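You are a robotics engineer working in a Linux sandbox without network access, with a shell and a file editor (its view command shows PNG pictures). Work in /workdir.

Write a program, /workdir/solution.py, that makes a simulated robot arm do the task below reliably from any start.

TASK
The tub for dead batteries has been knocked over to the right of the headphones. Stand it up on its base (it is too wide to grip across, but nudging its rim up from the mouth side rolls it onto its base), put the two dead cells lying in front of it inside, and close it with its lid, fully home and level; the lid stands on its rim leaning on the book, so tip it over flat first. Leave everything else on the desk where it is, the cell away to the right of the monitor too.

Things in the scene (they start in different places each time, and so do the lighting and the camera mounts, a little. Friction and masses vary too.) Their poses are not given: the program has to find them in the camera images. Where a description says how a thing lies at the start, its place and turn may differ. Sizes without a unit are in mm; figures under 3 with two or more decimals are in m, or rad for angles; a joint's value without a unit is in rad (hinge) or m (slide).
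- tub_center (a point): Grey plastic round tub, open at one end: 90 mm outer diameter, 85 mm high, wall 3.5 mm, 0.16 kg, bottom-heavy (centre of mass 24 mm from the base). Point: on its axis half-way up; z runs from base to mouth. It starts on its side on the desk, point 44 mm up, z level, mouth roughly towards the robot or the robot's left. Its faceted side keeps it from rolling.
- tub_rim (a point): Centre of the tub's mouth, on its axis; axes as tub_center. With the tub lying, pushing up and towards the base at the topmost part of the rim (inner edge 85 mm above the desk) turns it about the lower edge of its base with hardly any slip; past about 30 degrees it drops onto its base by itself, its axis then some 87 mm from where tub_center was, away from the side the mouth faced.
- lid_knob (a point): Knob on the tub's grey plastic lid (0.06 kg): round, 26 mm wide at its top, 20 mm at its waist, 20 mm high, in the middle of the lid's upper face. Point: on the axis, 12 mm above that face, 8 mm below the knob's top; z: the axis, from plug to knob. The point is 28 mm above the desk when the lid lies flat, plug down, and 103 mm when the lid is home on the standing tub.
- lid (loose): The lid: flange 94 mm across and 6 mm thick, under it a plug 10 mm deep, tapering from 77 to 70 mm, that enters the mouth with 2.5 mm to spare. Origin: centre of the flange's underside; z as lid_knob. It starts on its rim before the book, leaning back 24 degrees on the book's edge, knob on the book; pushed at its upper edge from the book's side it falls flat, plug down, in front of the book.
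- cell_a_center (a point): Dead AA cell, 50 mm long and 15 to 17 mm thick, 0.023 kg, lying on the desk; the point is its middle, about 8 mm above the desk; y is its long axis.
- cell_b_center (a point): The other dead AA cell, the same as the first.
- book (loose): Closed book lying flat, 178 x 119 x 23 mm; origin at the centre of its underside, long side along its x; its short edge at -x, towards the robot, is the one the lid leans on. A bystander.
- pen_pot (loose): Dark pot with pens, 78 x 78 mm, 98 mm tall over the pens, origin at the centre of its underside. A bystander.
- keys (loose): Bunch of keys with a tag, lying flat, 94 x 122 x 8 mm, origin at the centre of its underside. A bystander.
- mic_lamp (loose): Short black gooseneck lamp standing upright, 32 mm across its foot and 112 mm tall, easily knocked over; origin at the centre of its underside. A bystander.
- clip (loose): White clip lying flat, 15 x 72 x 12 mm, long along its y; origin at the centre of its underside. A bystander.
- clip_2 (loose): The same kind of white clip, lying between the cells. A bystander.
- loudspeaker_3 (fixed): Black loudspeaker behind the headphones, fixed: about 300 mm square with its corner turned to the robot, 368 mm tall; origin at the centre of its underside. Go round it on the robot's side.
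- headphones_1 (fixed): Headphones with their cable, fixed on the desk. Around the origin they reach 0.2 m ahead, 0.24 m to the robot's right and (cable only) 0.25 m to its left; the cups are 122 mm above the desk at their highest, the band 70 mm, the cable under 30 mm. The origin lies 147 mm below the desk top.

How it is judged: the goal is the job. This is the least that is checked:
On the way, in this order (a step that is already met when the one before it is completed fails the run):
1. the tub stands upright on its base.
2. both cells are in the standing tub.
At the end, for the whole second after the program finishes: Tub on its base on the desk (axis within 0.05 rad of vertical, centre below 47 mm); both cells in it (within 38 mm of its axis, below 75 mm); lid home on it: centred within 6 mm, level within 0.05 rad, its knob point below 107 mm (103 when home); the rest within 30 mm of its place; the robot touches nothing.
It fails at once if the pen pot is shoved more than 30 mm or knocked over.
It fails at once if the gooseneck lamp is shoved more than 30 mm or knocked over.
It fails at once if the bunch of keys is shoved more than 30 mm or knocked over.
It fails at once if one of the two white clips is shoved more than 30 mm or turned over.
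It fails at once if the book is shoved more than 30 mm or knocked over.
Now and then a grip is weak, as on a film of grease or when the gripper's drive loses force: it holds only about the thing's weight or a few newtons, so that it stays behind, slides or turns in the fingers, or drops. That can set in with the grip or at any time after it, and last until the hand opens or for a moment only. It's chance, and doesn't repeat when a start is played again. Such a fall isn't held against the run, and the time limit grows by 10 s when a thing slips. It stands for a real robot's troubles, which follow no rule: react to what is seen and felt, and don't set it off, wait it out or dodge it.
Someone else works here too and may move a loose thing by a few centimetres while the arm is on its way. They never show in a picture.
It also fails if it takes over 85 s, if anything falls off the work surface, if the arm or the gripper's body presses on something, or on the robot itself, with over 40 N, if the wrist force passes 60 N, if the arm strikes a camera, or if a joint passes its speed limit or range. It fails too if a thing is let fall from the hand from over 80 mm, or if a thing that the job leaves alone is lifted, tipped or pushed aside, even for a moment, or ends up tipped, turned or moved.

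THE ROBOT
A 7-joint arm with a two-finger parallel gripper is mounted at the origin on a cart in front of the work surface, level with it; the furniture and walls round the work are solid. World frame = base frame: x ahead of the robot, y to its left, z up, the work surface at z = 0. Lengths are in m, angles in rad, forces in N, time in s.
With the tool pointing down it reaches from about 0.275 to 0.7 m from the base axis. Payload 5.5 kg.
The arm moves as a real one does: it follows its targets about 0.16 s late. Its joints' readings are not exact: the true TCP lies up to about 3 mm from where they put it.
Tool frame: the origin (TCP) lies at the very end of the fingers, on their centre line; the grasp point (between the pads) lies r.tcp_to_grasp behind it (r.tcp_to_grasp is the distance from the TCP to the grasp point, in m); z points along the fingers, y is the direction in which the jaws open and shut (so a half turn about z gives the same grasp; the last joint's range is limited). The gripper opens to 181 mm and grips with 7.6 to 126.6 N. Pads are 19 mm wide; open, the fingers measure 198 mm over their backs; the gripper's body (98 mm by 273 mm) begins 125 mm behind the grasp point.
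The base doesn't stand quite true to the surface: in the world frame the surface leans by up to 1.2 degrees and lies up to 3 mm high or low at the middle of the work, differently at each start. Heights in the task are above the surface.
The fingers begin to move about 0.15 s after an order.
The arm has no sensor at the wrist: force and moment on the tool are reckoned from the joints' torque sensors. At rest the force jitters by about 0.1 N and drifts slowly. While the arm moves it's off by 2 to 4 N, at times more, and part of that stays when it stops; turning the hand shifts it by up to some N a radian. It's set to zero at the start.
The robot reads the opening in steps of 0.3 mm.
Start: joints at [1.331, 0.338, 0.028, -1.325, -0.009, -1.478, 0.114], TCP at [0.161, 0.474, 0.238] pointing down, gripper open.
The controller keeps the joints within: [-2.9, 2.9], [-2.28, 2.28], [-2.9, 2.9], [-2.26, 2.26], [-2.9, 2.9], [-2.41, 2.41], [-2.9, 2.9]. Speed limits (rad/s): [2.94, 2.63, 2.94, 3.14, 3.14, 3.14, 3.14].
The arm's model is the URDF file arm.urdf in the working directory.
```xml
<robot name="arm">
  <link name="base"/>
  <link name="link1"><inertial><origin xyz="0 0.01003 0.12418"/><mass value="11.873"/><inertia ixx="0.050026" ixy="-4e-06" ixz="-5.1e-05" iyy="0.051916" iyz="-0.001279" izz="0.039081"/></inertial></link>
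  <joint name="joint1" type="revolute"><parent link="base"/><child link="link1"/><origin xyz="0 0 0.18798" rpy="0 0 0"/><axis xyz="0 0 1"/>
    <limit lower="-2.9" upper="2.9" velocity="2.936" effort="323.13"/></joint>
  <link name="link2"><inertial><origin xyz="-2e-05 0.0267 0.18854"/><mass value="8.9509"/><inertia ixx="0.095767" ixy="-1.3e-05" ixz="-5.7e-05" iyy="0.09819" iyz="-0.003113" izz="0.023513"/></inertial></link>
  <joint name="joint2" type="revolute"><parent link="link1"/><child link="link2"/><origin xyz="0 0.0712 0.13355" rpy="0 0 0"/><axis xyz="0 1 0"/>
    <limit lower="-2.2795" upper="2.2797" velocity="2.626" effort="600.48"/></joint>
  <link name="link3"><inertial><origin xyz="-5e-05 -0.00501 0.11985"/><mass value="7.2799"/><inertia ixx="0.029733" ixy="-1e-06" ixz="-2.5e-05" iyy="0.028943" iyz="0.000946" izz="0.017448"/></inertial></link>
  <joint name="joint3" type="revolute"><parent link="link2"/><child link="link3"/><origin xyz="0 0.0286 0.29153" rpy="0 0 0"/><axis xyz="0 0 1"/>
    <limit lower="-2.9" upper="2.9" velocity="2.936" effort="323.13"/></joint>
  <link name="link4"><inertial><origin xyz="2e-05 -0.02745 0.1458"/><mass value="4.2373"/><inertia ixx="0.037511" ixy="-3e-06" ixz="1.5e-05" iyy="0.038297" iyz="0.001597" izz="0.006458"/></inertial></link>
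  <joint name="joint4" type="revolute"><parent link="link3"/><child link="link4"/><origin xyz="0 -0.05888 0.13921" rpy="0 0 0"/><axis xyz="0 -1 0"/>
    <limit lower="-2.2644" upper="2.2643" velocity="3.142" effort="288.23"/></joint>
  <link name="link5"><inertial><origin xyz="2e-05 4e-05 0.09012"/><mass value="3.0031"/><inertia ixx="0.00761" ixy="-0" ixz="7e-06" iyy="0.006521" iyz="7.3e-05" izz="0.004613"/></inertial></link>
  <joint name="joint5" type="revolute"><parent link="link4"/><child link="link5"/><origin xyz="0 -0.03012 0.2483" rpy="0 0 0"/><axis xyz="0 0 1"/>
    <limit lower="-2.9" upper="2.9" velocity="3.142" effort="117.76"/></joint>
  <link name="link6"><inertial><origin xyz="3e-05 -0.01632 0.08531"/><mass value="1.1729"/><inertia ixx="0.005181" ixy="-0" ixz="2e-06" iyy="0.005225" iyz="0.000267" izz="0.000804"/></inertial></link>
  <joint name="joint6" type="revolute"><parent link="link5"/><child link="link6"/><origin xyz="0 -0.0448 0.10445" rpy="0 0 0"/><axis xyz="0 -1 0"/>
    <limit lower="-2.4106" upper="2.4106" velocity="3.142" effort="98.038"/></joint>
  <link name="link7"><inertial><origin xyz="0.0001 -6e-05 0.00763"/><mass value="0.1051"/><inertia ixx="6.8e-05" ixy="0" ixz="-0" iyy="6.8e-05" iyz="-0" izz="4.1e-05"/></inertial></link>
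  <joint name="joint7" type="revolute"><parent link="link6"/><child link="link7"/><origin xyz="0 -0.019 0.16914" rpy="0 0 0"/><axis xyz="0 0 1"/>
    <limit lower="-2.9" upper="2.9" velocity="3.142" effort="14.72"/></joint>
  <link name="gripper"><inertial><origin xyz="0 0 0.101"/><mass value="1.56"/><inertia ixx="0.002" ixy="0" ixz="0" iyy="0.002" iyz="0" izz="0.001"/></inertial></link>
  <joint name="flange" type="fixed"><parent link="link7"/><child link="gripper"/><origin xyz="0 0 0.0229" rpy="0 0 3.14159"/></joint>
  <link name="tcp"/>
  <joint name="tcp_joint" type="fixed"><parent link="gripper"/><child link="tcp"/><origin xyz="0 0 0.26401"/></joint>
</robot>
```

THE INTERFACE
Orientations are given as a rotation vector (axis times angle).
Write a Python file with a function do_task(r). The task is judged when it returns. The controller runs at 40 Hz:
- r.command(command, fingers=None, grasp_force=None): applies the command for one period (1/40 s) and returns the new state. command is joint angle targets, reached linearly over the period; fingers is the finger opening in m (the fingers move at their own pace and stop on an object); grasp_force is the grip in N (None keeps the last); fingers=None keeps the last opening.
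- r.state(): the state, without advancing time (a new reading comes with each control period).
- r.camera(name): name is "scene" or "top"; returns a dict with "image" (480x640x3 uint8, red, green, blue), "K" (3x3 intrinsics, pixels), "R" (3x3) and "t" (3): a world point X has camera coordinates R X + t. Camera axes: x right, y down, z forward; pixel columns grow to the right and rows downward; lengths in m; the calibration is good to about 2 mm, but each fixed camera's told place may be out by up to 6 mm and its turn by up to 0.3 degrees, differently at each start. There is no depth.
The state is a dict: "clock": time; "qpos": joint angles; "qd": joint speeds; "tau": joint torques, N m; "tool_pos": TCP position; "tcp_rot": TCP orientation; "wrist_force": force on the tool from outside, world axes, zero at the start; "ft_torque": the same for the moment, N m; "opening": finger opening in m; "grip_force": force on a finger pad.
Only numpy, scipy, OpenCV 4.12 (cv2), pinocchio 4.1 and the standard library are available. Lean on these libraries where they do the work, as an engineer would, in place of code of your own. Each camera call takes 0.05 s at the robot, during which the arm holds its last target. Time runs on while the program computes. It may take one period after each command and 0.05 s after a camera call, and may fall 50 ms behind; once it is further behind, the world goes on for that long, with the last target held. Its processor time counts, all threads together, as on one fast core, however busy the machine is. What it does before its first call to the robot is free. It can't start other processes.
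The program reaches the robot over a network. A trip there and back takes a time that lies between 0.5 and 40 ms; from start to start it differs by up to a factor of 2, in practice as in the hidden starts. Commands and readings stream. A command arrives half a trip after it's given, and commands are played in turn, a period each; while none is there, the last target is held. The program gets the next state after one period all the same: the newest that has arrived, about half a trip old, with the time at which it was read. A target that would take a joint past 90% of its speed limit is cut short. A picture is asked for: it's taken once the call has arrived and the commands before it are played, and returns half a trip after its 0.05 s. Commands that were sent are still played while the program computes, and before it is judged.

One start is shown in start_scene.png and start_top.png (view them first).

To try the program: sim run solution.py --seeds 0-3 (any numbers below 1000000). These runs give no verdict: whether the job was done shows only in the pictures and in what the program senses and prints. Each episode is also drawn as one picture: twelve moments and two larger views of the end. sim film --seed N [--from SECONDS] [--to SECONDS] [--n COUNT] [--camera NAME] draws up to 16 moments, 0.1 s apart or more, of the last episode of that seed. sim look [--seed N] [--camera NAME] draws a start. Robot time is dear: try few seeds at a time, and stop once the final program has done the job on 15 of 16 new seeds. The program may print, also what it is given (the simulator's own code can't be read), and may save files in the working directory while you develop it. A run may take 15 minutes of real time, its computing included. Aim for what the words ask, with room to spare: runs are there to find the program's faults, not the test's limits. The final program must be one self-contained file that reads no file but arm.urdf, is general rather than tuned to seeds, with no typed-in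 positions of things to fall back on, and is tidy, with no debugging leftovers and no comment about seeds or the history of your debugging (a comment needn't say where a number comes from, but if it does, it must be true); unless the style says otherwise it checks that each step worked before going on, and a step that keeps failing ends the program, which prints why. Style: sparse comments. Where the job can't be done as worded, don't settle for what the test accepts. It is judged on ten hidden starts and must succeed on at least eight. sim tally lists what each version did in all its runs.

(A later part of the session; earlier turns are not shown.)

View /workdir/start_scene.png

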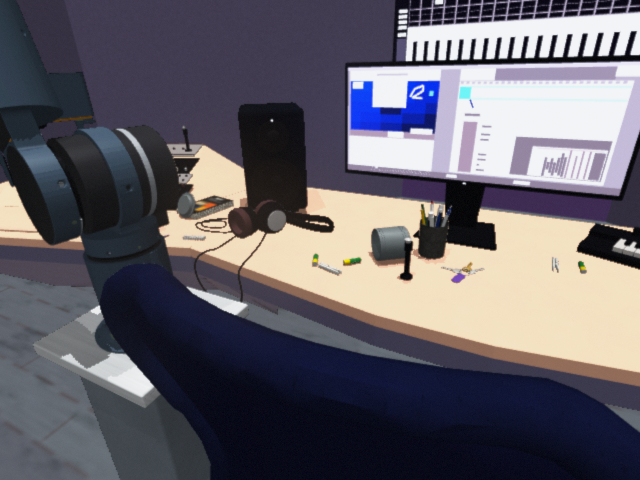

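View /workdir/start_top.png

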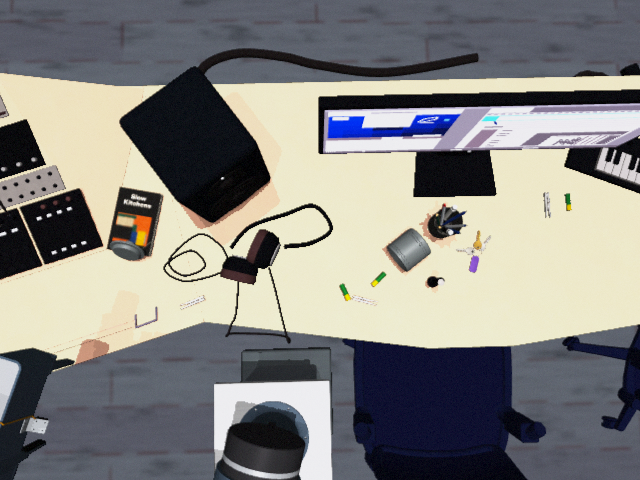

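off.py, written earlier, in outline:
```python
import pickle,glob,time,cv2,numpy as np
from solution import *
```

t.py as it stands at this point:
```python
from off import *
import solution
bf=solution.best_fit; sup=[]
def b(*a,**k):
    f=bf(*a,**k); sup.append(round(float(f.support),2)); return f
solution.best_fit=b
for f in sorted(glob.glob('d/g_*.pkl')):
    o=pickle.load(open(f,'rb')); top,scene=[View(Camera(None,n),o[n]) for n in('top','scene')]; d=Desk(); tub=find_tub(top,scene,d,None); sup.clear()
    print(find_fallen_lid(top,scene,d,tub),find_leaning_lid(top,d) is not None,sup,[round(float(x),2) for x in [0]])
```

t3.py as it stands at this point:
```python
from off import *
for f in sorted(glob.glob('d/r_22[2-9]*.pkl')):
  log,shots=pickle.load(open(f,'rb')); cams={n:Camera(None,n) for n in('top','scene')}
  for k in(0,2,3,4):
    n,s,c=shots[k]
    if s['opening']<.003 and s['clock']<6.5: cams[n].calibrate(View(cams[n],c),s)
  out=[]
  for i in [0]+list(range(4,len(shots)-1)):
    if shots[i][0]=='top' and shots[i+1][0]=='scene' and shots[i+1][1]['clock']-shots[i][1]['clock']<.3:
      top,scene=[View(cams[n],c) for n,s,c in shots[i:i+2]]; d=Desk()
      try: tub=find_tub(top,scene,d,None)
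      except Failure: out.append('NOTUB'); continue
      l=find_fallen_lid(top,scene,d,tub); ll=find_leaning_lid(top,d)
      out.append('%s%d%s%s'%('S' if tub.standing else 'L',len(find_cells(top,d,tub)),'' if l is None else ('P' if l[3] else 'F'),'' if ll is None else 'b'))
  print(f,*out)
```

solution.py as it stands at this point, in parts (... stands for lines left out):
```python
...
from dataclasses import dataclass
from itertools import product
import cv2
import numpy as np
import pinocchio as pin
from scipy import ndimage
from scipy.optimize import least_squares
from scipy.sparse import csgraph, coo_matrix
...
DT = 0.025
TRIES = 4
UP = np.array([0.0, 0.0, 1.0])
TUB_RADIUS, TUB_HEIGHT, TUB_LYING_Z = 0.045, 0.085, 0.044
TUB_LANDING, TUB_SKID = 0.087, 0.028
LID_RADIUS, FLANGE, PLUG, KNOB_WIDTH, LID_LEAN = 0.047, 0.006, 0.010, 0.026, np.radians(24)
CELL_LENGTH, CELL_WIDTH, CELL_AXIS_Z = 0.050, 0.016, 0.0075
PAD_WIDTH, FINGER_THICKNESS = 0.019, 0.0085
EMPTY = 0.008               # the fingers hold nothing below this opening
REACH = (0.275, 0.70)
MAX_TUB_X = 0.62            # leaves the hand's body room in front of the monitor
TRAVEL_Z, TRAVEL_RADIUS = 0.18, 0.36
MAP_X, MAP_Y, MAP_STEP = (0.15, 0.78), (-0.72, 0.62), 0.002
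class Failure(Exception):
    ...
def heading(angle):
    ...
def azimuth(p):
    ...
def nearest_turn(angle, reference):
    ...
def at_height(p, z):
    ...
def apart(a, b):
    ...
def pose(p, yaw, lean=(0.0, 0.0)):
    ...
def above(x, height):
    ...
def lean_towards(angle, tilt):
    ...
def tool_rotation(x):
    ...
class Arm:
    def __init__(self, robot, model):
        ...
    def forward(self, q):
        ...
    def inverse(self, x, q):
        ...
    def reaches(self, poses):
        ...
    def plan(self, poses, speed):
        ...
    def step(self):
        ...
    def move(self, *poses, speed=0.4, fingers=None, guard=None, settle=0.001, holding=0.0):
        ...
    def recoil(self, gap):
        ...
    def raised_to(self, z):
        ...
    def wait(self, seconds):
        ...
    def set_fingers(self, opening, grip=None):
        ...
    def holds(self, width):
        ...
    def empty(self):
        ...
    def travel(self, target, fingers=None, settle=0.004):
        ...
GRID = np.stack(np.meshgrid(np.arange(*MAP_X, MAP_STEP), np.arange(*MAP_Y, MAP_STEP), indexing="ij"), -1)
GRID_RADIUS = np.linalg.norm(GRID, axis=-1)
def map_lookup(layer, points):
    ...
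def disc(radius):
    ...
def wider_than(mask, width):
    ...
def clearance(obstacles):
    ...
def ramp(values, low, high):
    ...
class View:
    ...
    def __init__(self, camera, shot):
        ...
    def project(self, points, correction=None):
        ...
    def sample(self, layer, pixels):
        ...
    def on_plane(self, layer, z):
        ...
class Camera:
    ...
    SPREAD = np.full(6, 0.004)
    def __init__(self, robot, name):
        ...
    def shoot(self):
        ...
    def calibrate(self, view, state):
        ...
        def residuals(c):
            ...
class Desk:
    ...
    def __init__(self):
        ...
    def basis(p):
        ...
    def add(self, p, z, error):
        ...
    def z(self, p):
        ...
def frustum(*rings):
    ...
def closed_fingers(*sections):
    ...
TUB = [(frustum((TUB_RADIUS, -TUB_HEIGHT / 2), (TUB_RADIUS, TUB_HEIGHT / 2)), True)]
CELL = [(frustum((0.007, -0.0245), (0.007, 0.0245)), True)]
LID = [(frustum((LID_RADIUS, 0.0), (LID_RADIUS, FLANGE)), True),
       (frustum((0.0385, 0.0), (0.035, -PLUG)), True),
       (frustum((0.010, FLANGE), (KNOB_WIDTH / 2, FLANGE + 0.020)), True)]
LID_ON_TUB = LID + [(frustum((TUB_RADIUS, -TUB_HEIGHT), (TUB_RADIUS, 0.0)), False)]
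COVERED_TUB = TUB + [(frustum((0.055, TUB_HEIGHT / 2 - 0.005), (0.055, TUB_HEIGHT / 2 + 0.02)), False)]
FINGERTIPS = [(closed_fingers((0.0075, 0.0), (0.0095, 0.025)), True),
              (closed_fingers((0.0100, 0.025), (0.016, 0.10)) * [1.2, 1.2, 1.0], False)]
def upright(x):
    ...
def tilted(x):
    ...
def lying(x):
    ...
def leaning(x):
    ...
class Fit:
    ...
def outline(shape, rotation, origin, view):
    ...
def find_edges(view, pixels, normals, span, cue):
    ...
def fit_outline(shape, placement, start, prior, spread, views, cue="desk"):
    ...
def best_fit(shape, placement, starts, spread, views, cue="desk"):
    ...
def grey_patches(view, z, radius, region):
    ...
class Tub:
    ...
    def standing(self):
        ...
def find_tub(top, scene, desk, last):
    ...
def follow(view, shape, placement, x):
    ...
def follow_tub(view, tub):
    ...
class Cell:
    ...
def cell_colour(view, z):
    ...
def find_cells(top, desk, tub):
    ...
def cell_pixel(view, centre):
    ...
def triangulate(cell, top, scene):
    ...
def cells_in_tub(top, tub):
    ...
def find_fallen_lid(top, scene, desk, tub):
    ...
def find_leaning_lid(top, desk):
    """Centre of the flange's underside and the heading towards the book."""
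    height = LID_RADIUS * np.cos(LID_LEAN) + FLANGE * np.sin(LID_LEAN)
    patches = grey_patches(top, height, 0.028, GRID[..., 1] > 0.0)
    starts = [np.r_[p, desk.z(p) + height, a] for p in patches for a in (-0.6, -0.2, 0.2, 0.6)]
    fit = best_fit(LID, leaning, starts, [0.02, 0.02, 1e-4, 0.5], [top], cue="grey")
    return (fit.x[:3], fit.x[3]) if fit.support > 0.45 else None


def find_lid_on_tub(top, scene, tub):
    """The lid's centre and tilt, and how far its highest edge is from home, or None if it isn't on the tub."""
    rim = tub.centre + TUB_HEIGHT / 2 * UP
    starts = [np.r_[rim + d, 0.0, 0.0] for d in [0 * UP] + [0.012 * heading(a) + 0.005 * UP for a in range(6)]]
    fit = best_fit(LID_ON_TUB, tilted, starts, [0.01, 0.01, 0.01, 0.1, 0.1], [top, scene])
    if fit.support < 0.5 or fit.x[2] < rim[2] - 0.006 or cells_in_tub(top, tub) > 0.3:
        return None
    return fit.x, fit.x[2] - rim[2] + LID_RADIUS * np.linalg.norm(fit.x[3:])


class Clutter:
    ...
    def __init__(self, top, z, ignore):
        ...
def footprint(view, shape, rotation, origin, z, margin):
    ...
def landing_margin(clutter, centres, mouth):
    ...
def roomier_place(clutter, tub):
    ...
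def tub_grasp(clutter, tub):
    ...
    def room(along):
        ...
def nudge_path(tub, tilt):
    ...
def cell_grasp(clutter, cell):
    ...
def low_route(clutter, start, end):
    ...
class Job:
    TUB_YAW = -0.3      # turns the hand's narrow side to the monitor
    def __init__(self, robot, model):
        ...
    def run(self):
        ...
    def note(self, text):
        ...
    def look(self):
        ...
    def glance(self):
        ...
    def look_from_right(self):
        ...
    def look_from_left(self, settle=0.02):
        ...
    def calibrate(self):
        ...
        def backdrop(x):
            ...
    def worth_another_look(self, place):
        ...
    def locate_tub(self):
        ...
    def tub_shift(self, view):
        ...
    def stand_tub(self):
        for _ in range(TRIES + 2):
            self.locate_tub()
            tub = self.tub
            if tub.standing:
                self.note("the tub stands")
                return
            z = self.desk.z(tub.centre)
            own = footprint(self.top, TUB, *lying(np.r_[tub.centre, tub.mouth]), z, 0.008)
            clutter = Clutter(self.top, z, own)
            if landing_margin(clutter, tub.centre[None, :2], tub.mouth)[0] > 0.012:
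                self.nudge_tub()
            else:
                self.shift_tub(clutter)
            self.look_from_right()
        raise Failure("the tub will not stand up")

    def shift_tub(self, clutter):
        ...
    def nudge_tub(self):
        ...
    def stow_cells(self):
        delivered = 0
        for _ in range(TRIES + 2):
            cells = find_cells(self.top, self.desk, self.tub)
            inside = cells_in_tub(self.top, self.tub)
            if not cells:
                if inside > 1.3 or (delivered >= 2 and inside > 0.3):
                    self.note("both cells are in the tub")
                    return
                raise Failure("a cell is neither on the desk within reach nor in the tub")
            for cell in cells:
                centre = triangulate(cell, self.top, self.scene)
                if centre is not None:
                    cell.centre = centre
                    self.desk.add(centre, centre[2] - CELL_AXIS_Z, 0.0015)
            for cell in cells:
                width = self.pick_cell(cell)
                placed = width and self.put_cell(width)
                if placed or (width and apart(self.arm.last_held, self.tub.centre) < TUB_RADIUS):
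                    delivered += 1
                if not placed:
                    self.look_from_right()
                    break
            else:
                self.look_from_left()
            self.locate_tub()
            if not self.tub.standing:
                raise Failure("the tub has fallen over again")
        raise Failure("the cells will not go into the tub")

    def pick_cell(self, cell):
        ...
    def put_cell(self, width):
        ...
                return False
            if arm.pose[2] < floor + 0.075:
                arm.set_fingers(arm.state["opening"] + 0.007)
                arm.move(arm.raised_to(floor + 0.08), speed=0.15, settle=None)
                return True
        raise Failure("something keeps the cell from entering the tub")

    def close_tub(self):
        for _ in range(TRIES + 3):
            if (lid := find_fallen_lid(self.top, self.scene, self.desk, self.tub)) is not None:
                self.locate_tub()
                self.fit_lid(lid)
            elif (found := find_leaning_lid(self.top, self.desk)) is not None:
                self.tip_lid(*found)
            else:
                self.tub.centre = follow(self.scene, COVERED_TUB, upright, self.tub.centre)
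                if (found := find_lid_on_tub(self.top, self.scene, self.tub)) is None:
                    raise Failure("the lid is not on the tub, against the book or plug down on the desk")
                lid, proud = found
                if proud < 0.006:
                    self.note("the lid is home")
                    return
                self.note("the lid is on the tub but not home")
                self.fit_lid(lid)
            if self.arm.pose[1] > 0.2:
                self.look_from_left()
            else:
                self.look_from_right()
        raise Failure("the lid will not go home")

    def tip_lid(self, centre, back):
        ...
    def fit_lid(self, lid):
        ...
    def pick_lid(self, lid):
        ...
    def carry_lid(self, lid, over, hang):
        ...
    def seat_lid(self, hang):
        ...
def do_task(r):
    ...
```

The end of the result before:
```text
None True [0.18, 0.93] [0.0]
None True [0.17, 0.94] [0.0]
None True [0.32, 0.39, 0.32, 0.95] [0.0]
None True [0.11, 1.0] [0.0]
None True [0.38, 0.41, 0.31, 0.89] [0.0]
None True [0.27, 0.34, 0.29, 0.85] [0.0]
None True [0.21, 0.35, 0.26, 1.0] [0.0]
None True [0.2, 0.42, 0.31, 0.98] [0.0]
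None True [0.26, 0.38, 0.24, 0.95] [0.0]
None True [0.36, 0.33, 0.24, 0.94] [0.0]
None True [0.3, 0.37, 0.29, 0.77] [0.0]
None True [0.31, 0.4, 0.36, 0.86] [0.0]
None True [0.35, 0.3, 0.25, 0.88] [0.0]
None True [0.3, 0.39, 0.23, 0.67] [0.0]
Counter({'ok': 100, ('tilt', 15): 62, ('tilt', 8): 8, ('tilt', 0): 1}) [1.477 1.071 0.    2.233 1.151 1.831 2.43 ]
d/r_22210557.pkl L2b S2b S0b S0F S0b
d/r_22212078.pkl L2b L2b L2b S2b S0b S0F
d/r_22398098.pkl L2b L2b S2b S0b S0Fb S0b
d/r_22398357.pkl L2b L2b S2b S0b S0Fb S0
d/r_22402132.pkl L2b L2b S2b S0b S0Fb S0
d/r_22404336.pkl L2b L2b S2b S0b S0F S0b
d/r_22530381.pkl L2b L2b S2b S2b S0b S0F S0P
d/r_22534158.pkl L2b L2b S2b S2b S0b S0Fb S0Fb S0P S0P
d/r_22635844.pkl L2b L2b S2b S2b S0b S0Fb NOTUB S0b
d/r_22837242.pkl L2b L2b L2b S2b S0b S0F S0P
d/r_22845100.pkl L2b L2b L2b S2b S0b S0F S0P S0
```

```bash
cd /workdir; python3 - <<'E'
s=open('solution.py').read()
def rep(a,b,n=1):
    global s
    assert s.count(a)==n,(a,s.count(a)); s=s.replace(a,b)
rep('''    return (fit.x[:3], fit.x[3]) if fit.support > 0.45 else None
''','''    if fit.support < 0.5:
        return None
    rotation, centre = leaning(fit.x)
    plug = frustum((0.012, -PLUG), (0.026, -PLUG)) @ rotation.T + centre
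    return (centre, fit.x[3]) if top.sample(top.grey, top.project(plug)[None]).mean() > 0.55 else None
''')
rep("for a in (-0.6, -0.2, 0.2, 0.6)]","for a in (-0.6, -0.3, 0.0, 0.3)]")
open('solution.py','w').write(s)
open('sdbg.py','w').write(s.replace("    if fit.support < 0.5:\n        return None\n    rotation","    if fit.x is None: return None\n    rotation").replace("    return (centre, fit.x[3]) if top","    print(centre.round(2)[:2],round(fit.support,2),round(float(top.sample(top.grey, top.project(plug)[None]).mean()),2))\n    return (centre, fit.x[3]) if top"))
E
python3 t3.py; sed 's/from off import \*/from off import *\nfrom sdbg import find_leaning_lid/' t3.py > t4.py; cat >> t4.py <<'E'
for f in sorted(glob.glob('d/g_*.pkl')): find_leaning_lid(View(Camera(None,'top'),pickle.load(open(f,'rb'))['top']),Desk())
E
python3 t4.py | grep '^\[' | sort | uniq | column -c 160
```

```text
d/r_22210557.pkl L2b S2b S0b S0F S0
d/r_22212078.pkl L2b L2b L2b S2b S0b S0F
d/r_22398098.pkl L2b L2b S2b S0b S0Fb S0
d/r_22398357.pkl L2b L2b S2b S0b S0Fb S0
d/r_22402132.pkl L2b L2b S2b S0b S0F S0
d/r_22404336.pkl L2b L2b S2b S0b S0F S0
d/r_22530381.pkl L2b L2b S2b S2b S0b S0F S0P
d/r_22534158.pkl L2b L2b S2b S2b S0b S0Fb S0Fb S0P S0P
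d/r_22635844.pkl L2b L2b S2b S2b S0b S0F NOTUB S0
d/r_22837242.pkl L2b L2b L2b S2b S0b S0F S0P
d/r_22845100.pkl L2b L2b L2b S2b S0b S0F S0P S0
bash: column: command not found
```

```bash
cd /workdir; python3 t4.py | grep '^\[' | sort | uniq | paste - - - -
```

```text
[ 0.27 -0.01] 0.42 1.0	[ 0.29 -0.02] 0.43 0.99	[0.26 0.  ] 0.42 1.0	[0.27 0.  ] 0.41 1.0
[0.27 0.  ] 0.53 1.0	[0.27 0.  ] 0.54 0.99	[0.27 0.  ] 0.59 0.99	[0.27 0.  ] 0.59 1.0
[0.29 0.16] 0.38 1.0	[0.29 0.16] 0.39 1.0	[0.29 0.17] 0.32 1.0	[0.29 0.17] 0.35 1.0
[0.29 0.17] 0.36 1.0	[0.29 0.17] 0.37 1.0	[0.31 0.  ] 0.38 0.43	[0.46 0.38] 0.93 0.97
[0.46 0.4 ] 0.86 0.85	[0.47 0.37] 0.94 0.97	[0.47 0.37] 0.94 0.98	[0.48 0.39] 0.77 0.99
[0.48 0.39] 0.79 0.99	[0.48 0.39] 0.79 1.0	[0.48 0.39] 0.8 0.99	[0.48 0.39] 0.8 1.0
[0.49 0.38] 0.98 0.88	[0.49 0.39] 0.94 1.0	[0.49 0.39] 0.95 0.88	[0.49 0.39] 0.95 0.89
[0.49 0.39] 0.98 0.86	[0.49 0.39] 0.98 0.87	[0.49 0.39] 0.98 0.89	[0.49 0.41] 0.67 0.95
[0.5  0.38] 0.86 0.59	[0.51 0.36] 1.0 1.0	[0.51 0.37] 0.97 1.0	[0.51 0.37] 0.98 1.0
[0.51 0.37] 1.0 1.0	[0.51 0.38] 0.85 1.0	[0.51 0.38] 0.86 1.0	[0.51 0.38] 0.89 1.0
[0.51 0.38] 0.91 1.0	[0.51 0.38] 0.92 1.0	[0.51 0.39] 0.85 0.6	[0.51 0.39] 0.86 0.6
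[0.51 0.39] 0.87 0.58	[0.51 0.39] 0.87 0.6	[0.51 0.39] 0.88 0.59	[0.52 0.37] 0.95 1.0
[0.52 0.38] 0.94 0.99	[0.52 0.38] 0.95 0.99	[0.52 0.38] 0.95 1.0	[0.53 0.37] 0.89 1.0
[0.53 0.37] 1.0 1.0	[0.53 0.38] 0.91 1.0	[0.53 0.38] 0.92 1.0	[0.53 0.38] 0.94 0.98
[0.53 0.38] 0.98 1.0	[0.53 0.38] 1.0 1.0	[0.54 0.39] 0.92 1.0	[0.54 0.39] 0.95 1.0
[0.54 0.39] 0.97 1.0	[0.55 0.39] 0.95 1.0	[0.65 0.35] 0.5 0.47	[0.66 0.34] 0.49 0.54
[0.66 0.34] 0.52 0.53	[0.67 0.32] 0.48 0.58	[0.67 0.36] 0.48 0.68	[0.67 0.36] 0.49 0.68
```

```bash
cd /workdir; python3 - <<'E'
s=open('solution.py').read()
def rep(a,b,n=1):
    global s
    assert s.count(a)==n,(a,s.count(a)); s=s.replace(a,b)
def between(a,b,new):
    global s
    i=s.index(a);j=s.index(b,i); s=s[:i]+new+s[j:]
between("    if fit.support < 0.5:\n        return None\n    rotation","\n\ndef find_lid_on_tub","    return (fit.x[:3], fit.x[3]) if fit.support > 0.55 else None\n")
rep("0.028, GRID[..., 1] > 0.0)","0.028, GRID[..., 1] > 0.2)")
rep('''    def close_tub(self):
''','''    def close_tub(self):
        tipped = False
''')
rep('''                self.locate_tub()
                self.fit_lid(lid)
            elif (found''','''                tipped = True
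                self.locate_tub()
                self.fit_lid(lid)
            elif not tipped and (found''')
open('solution.py','w').write(s)
E
python3 t3.py; python3 t.py | cut -c1-12 | uniq -c; sim run solution.py --seeds 100-105
```

```text
d/r_22210557.pkl L2b S2b S0b S0F S0
d/r_22212078.pkl L2b L2b L2b S2b S0b S0F
d/r_22398098.pkl L2b L2b S2b S0b S0F S0
d/r_22398357.pkl L2b L2b S2b S0b S0F S0
d/r_22402132.pkl L2b L2b S2b S0b S0F S0
d/r_22404336.pkl L2b L2b S2b S0b S0F S0
d/r_22530381.pkl L2b L2b S2b S2b S0b S0F S0P
d/r_22534158.pkl L2b L2b S2b S2b S0b S0F S0F S0P S0P
d/r_22635844.pkl L2b L2b S2b S2b S0b S0F NOTUB S0
d/r_22837242.pkl L2b L2b L2b S2b S0b S0F S0P
d/r_22845100.pkl L2b L2b L2b S2b S0b S0F S0P S0
     14 None True [0
seed 100: ran (39.32 s, 0.25 s of it while the program computed)
  peaks (forces smoothed over 0.04 s; joint_speed as a share of its limit): {'wrist_N': 4.73, 'joint_speed': 0.6}
  printed:
      5.2 s  no room for the tub to land: shifting it first
     19.1 s  the tub stands
     37.7 s  both cells are in the tub
    Stopped: the lid is not on the tub, against the book or plug down on the desk.
seed 101: ran (52.88 s, 0.16 s of it while the program computed)
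  peaks (forces smoothed over 0.04 s; joint_speed as a share of its limit): {'wrist_N': 29.79, 'joint_speed': 0.6}
  printed:
     11.5 s  the tub stands
     30.9 s  both cells are in the tub
     30.9 s  tipping the lid over
     51.5 s  the lid is home
seed 102: ran (53.17 s, 0.28 s of it while the program computed)
  peaks (forces smoothed over 0.04 s; joint_speed as a share of its limit): {'wrist_N': 15.05, 'joint_speed': 0.6}; upsets: ['tub was moved 26 mm at 3.5 s']
  printed:
      6.7 s  something has been moved: looking again
     13.3 s  the tub stands
     31.5 s  both cells are in the tub
     31.5 s  tipping the lid over
     51.7 s  the lid is home
seed 103: ran (61.44 s, 0.17 s of it while the program computed)
  peaks (forces smoothed over 0.04 s; joint_speed as a share of its limit): {'wrist_N': 13.57, 'joint_speed': 0.61}; upsets: ['tub was moved 18 mm at 3.6 s']
  printed:
      5.0 s  no room for the tub to land: shifting it first
      7.5 s  something has been moved: looking again
      8.7 s  no room for the tub to land: shifting it first
     21.0 s  the tub stands
     39.6 s  both cells are in the tub
     39.6 s  tipping the lid over
     60.0 s  the lid is home
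seed 104: ran (50.82 s, 0.26 s of it while the program computed)
  peaks (forces smoothed over 0.04 s; joint_speed as a share of its limit): {'wrist_N': 14.8, 'joint_speed': 0.6}
  printed:
     10.4 s  the tub stands
     29.3 s  both cells are in the tub
     29.3 s  tipping the lid over
     49.4 s  the lid is home
seed 105: stopped at 10.56 s: the force at the wrist passed 60 N (10.56 s)
  peaks (forces smoothed over 0.04 s; joint_speed as a share of its limit): {'wrist_N': 62.23, 'joint_speed': 0.6}; upsets: ['tub was moved 29 mm at 4.0 s']
  printed:
      6.8 s  something has been moved: looking again
      7.9 s  no room for the tub to land: shifting it first
seed 100 drawn, picture: /workdir/pics/film_36_100.png
seed 101 drawn, picture: /workdir/pics/film_36_101.png
seed 102 drawn, picture: /workdir/pics/film_36_102.png
seed 103 drawn, picture: /workdir/pics/film_36_103.png
seed 104 drawn, picture: /workdir/pics/film_36_104.png
seed 105 drawn, picture: /workdir/pics/film_36_105.png
6 run
```

View /workdir/pics/film_36_105.png

```bash
cd /workdir; sim look --seed 100 --camera top; cat > g1.py <<'E'
import pickle
def do_task(r):
    pickle.dump({n:r.camera(n) for n in('scene','top')},open('d/g_9100.pkl','wb'))
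E
sim run g1.py --seeds 100 | head -1; cat > t5.py <<'E'
from off import *
o=pickle.load(open('d/g_9100.pkl','rb')); top=View(Camera(None,'top'),o['top'])
print(grey_patches(top,.045,.028,GRID[...,1]>.2),find_leaning_lid(top,Desk()))
c=(slice(170,290),slice(70,220)); Z=lambda a:cv2.resize(a[c].clip(0,255).astype('u1'),(600,480),interpolation=cv2.INTER_CUBIC)
cv2.imwrite('z0.png',np.hstack([Z(o['top']['image'][...,::-1]),Z(top.rgb[...,::-1]),Z(np.dstack([top.grey*255]*3))]))
E
python3 t5.py
```

View /workdir/z0.png

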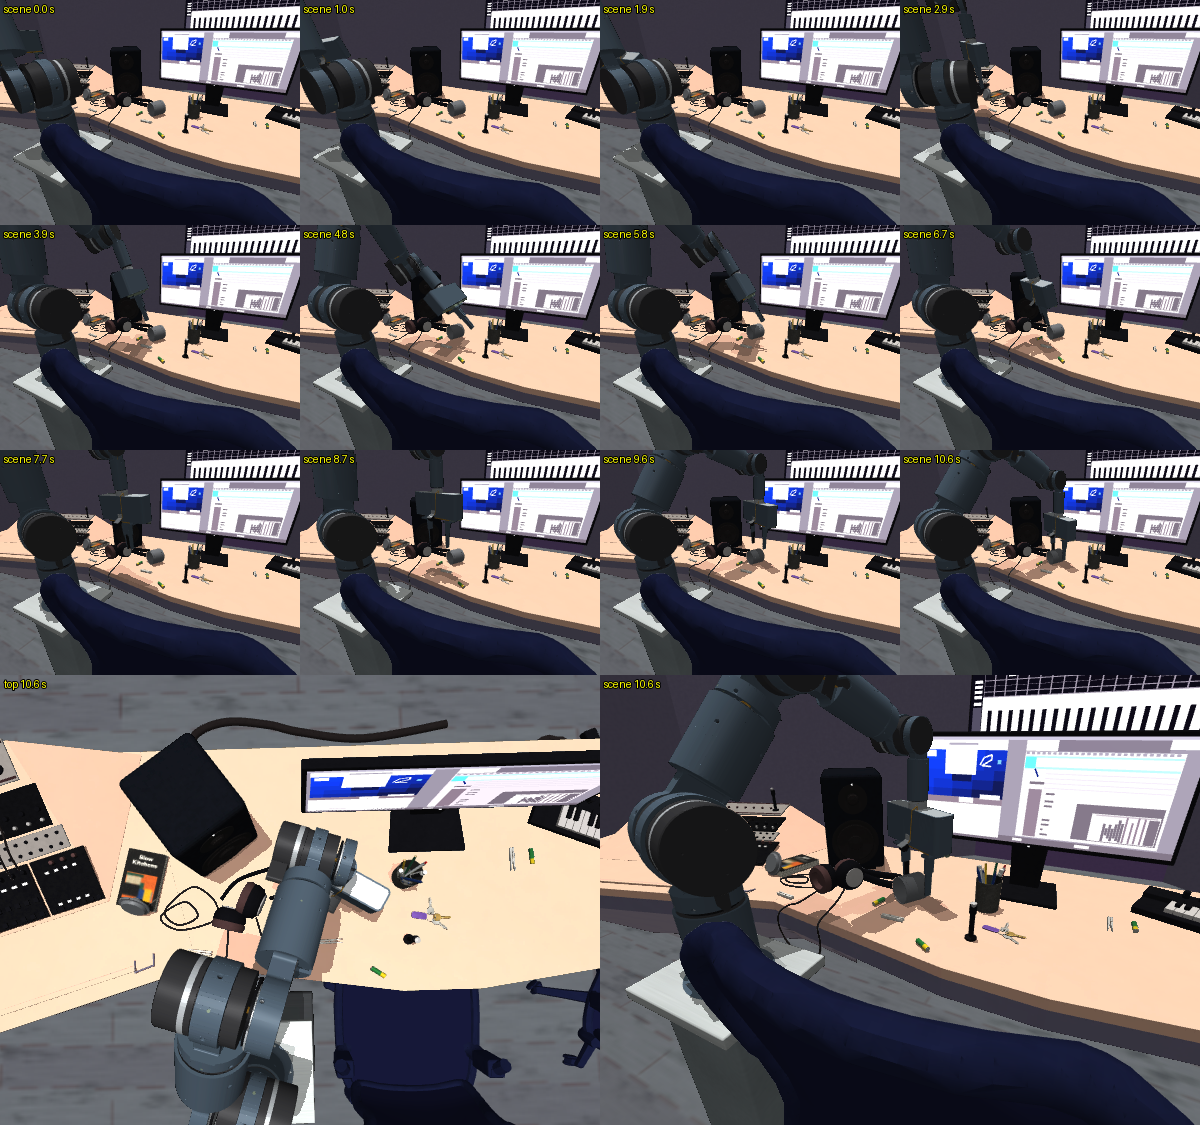

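```text
picture: /workdir/pics/look_3.png
seed 100: ran (1.41 s)
[array([0.5397, 0.3551]), array([0.2708, 0.1962])] None
```

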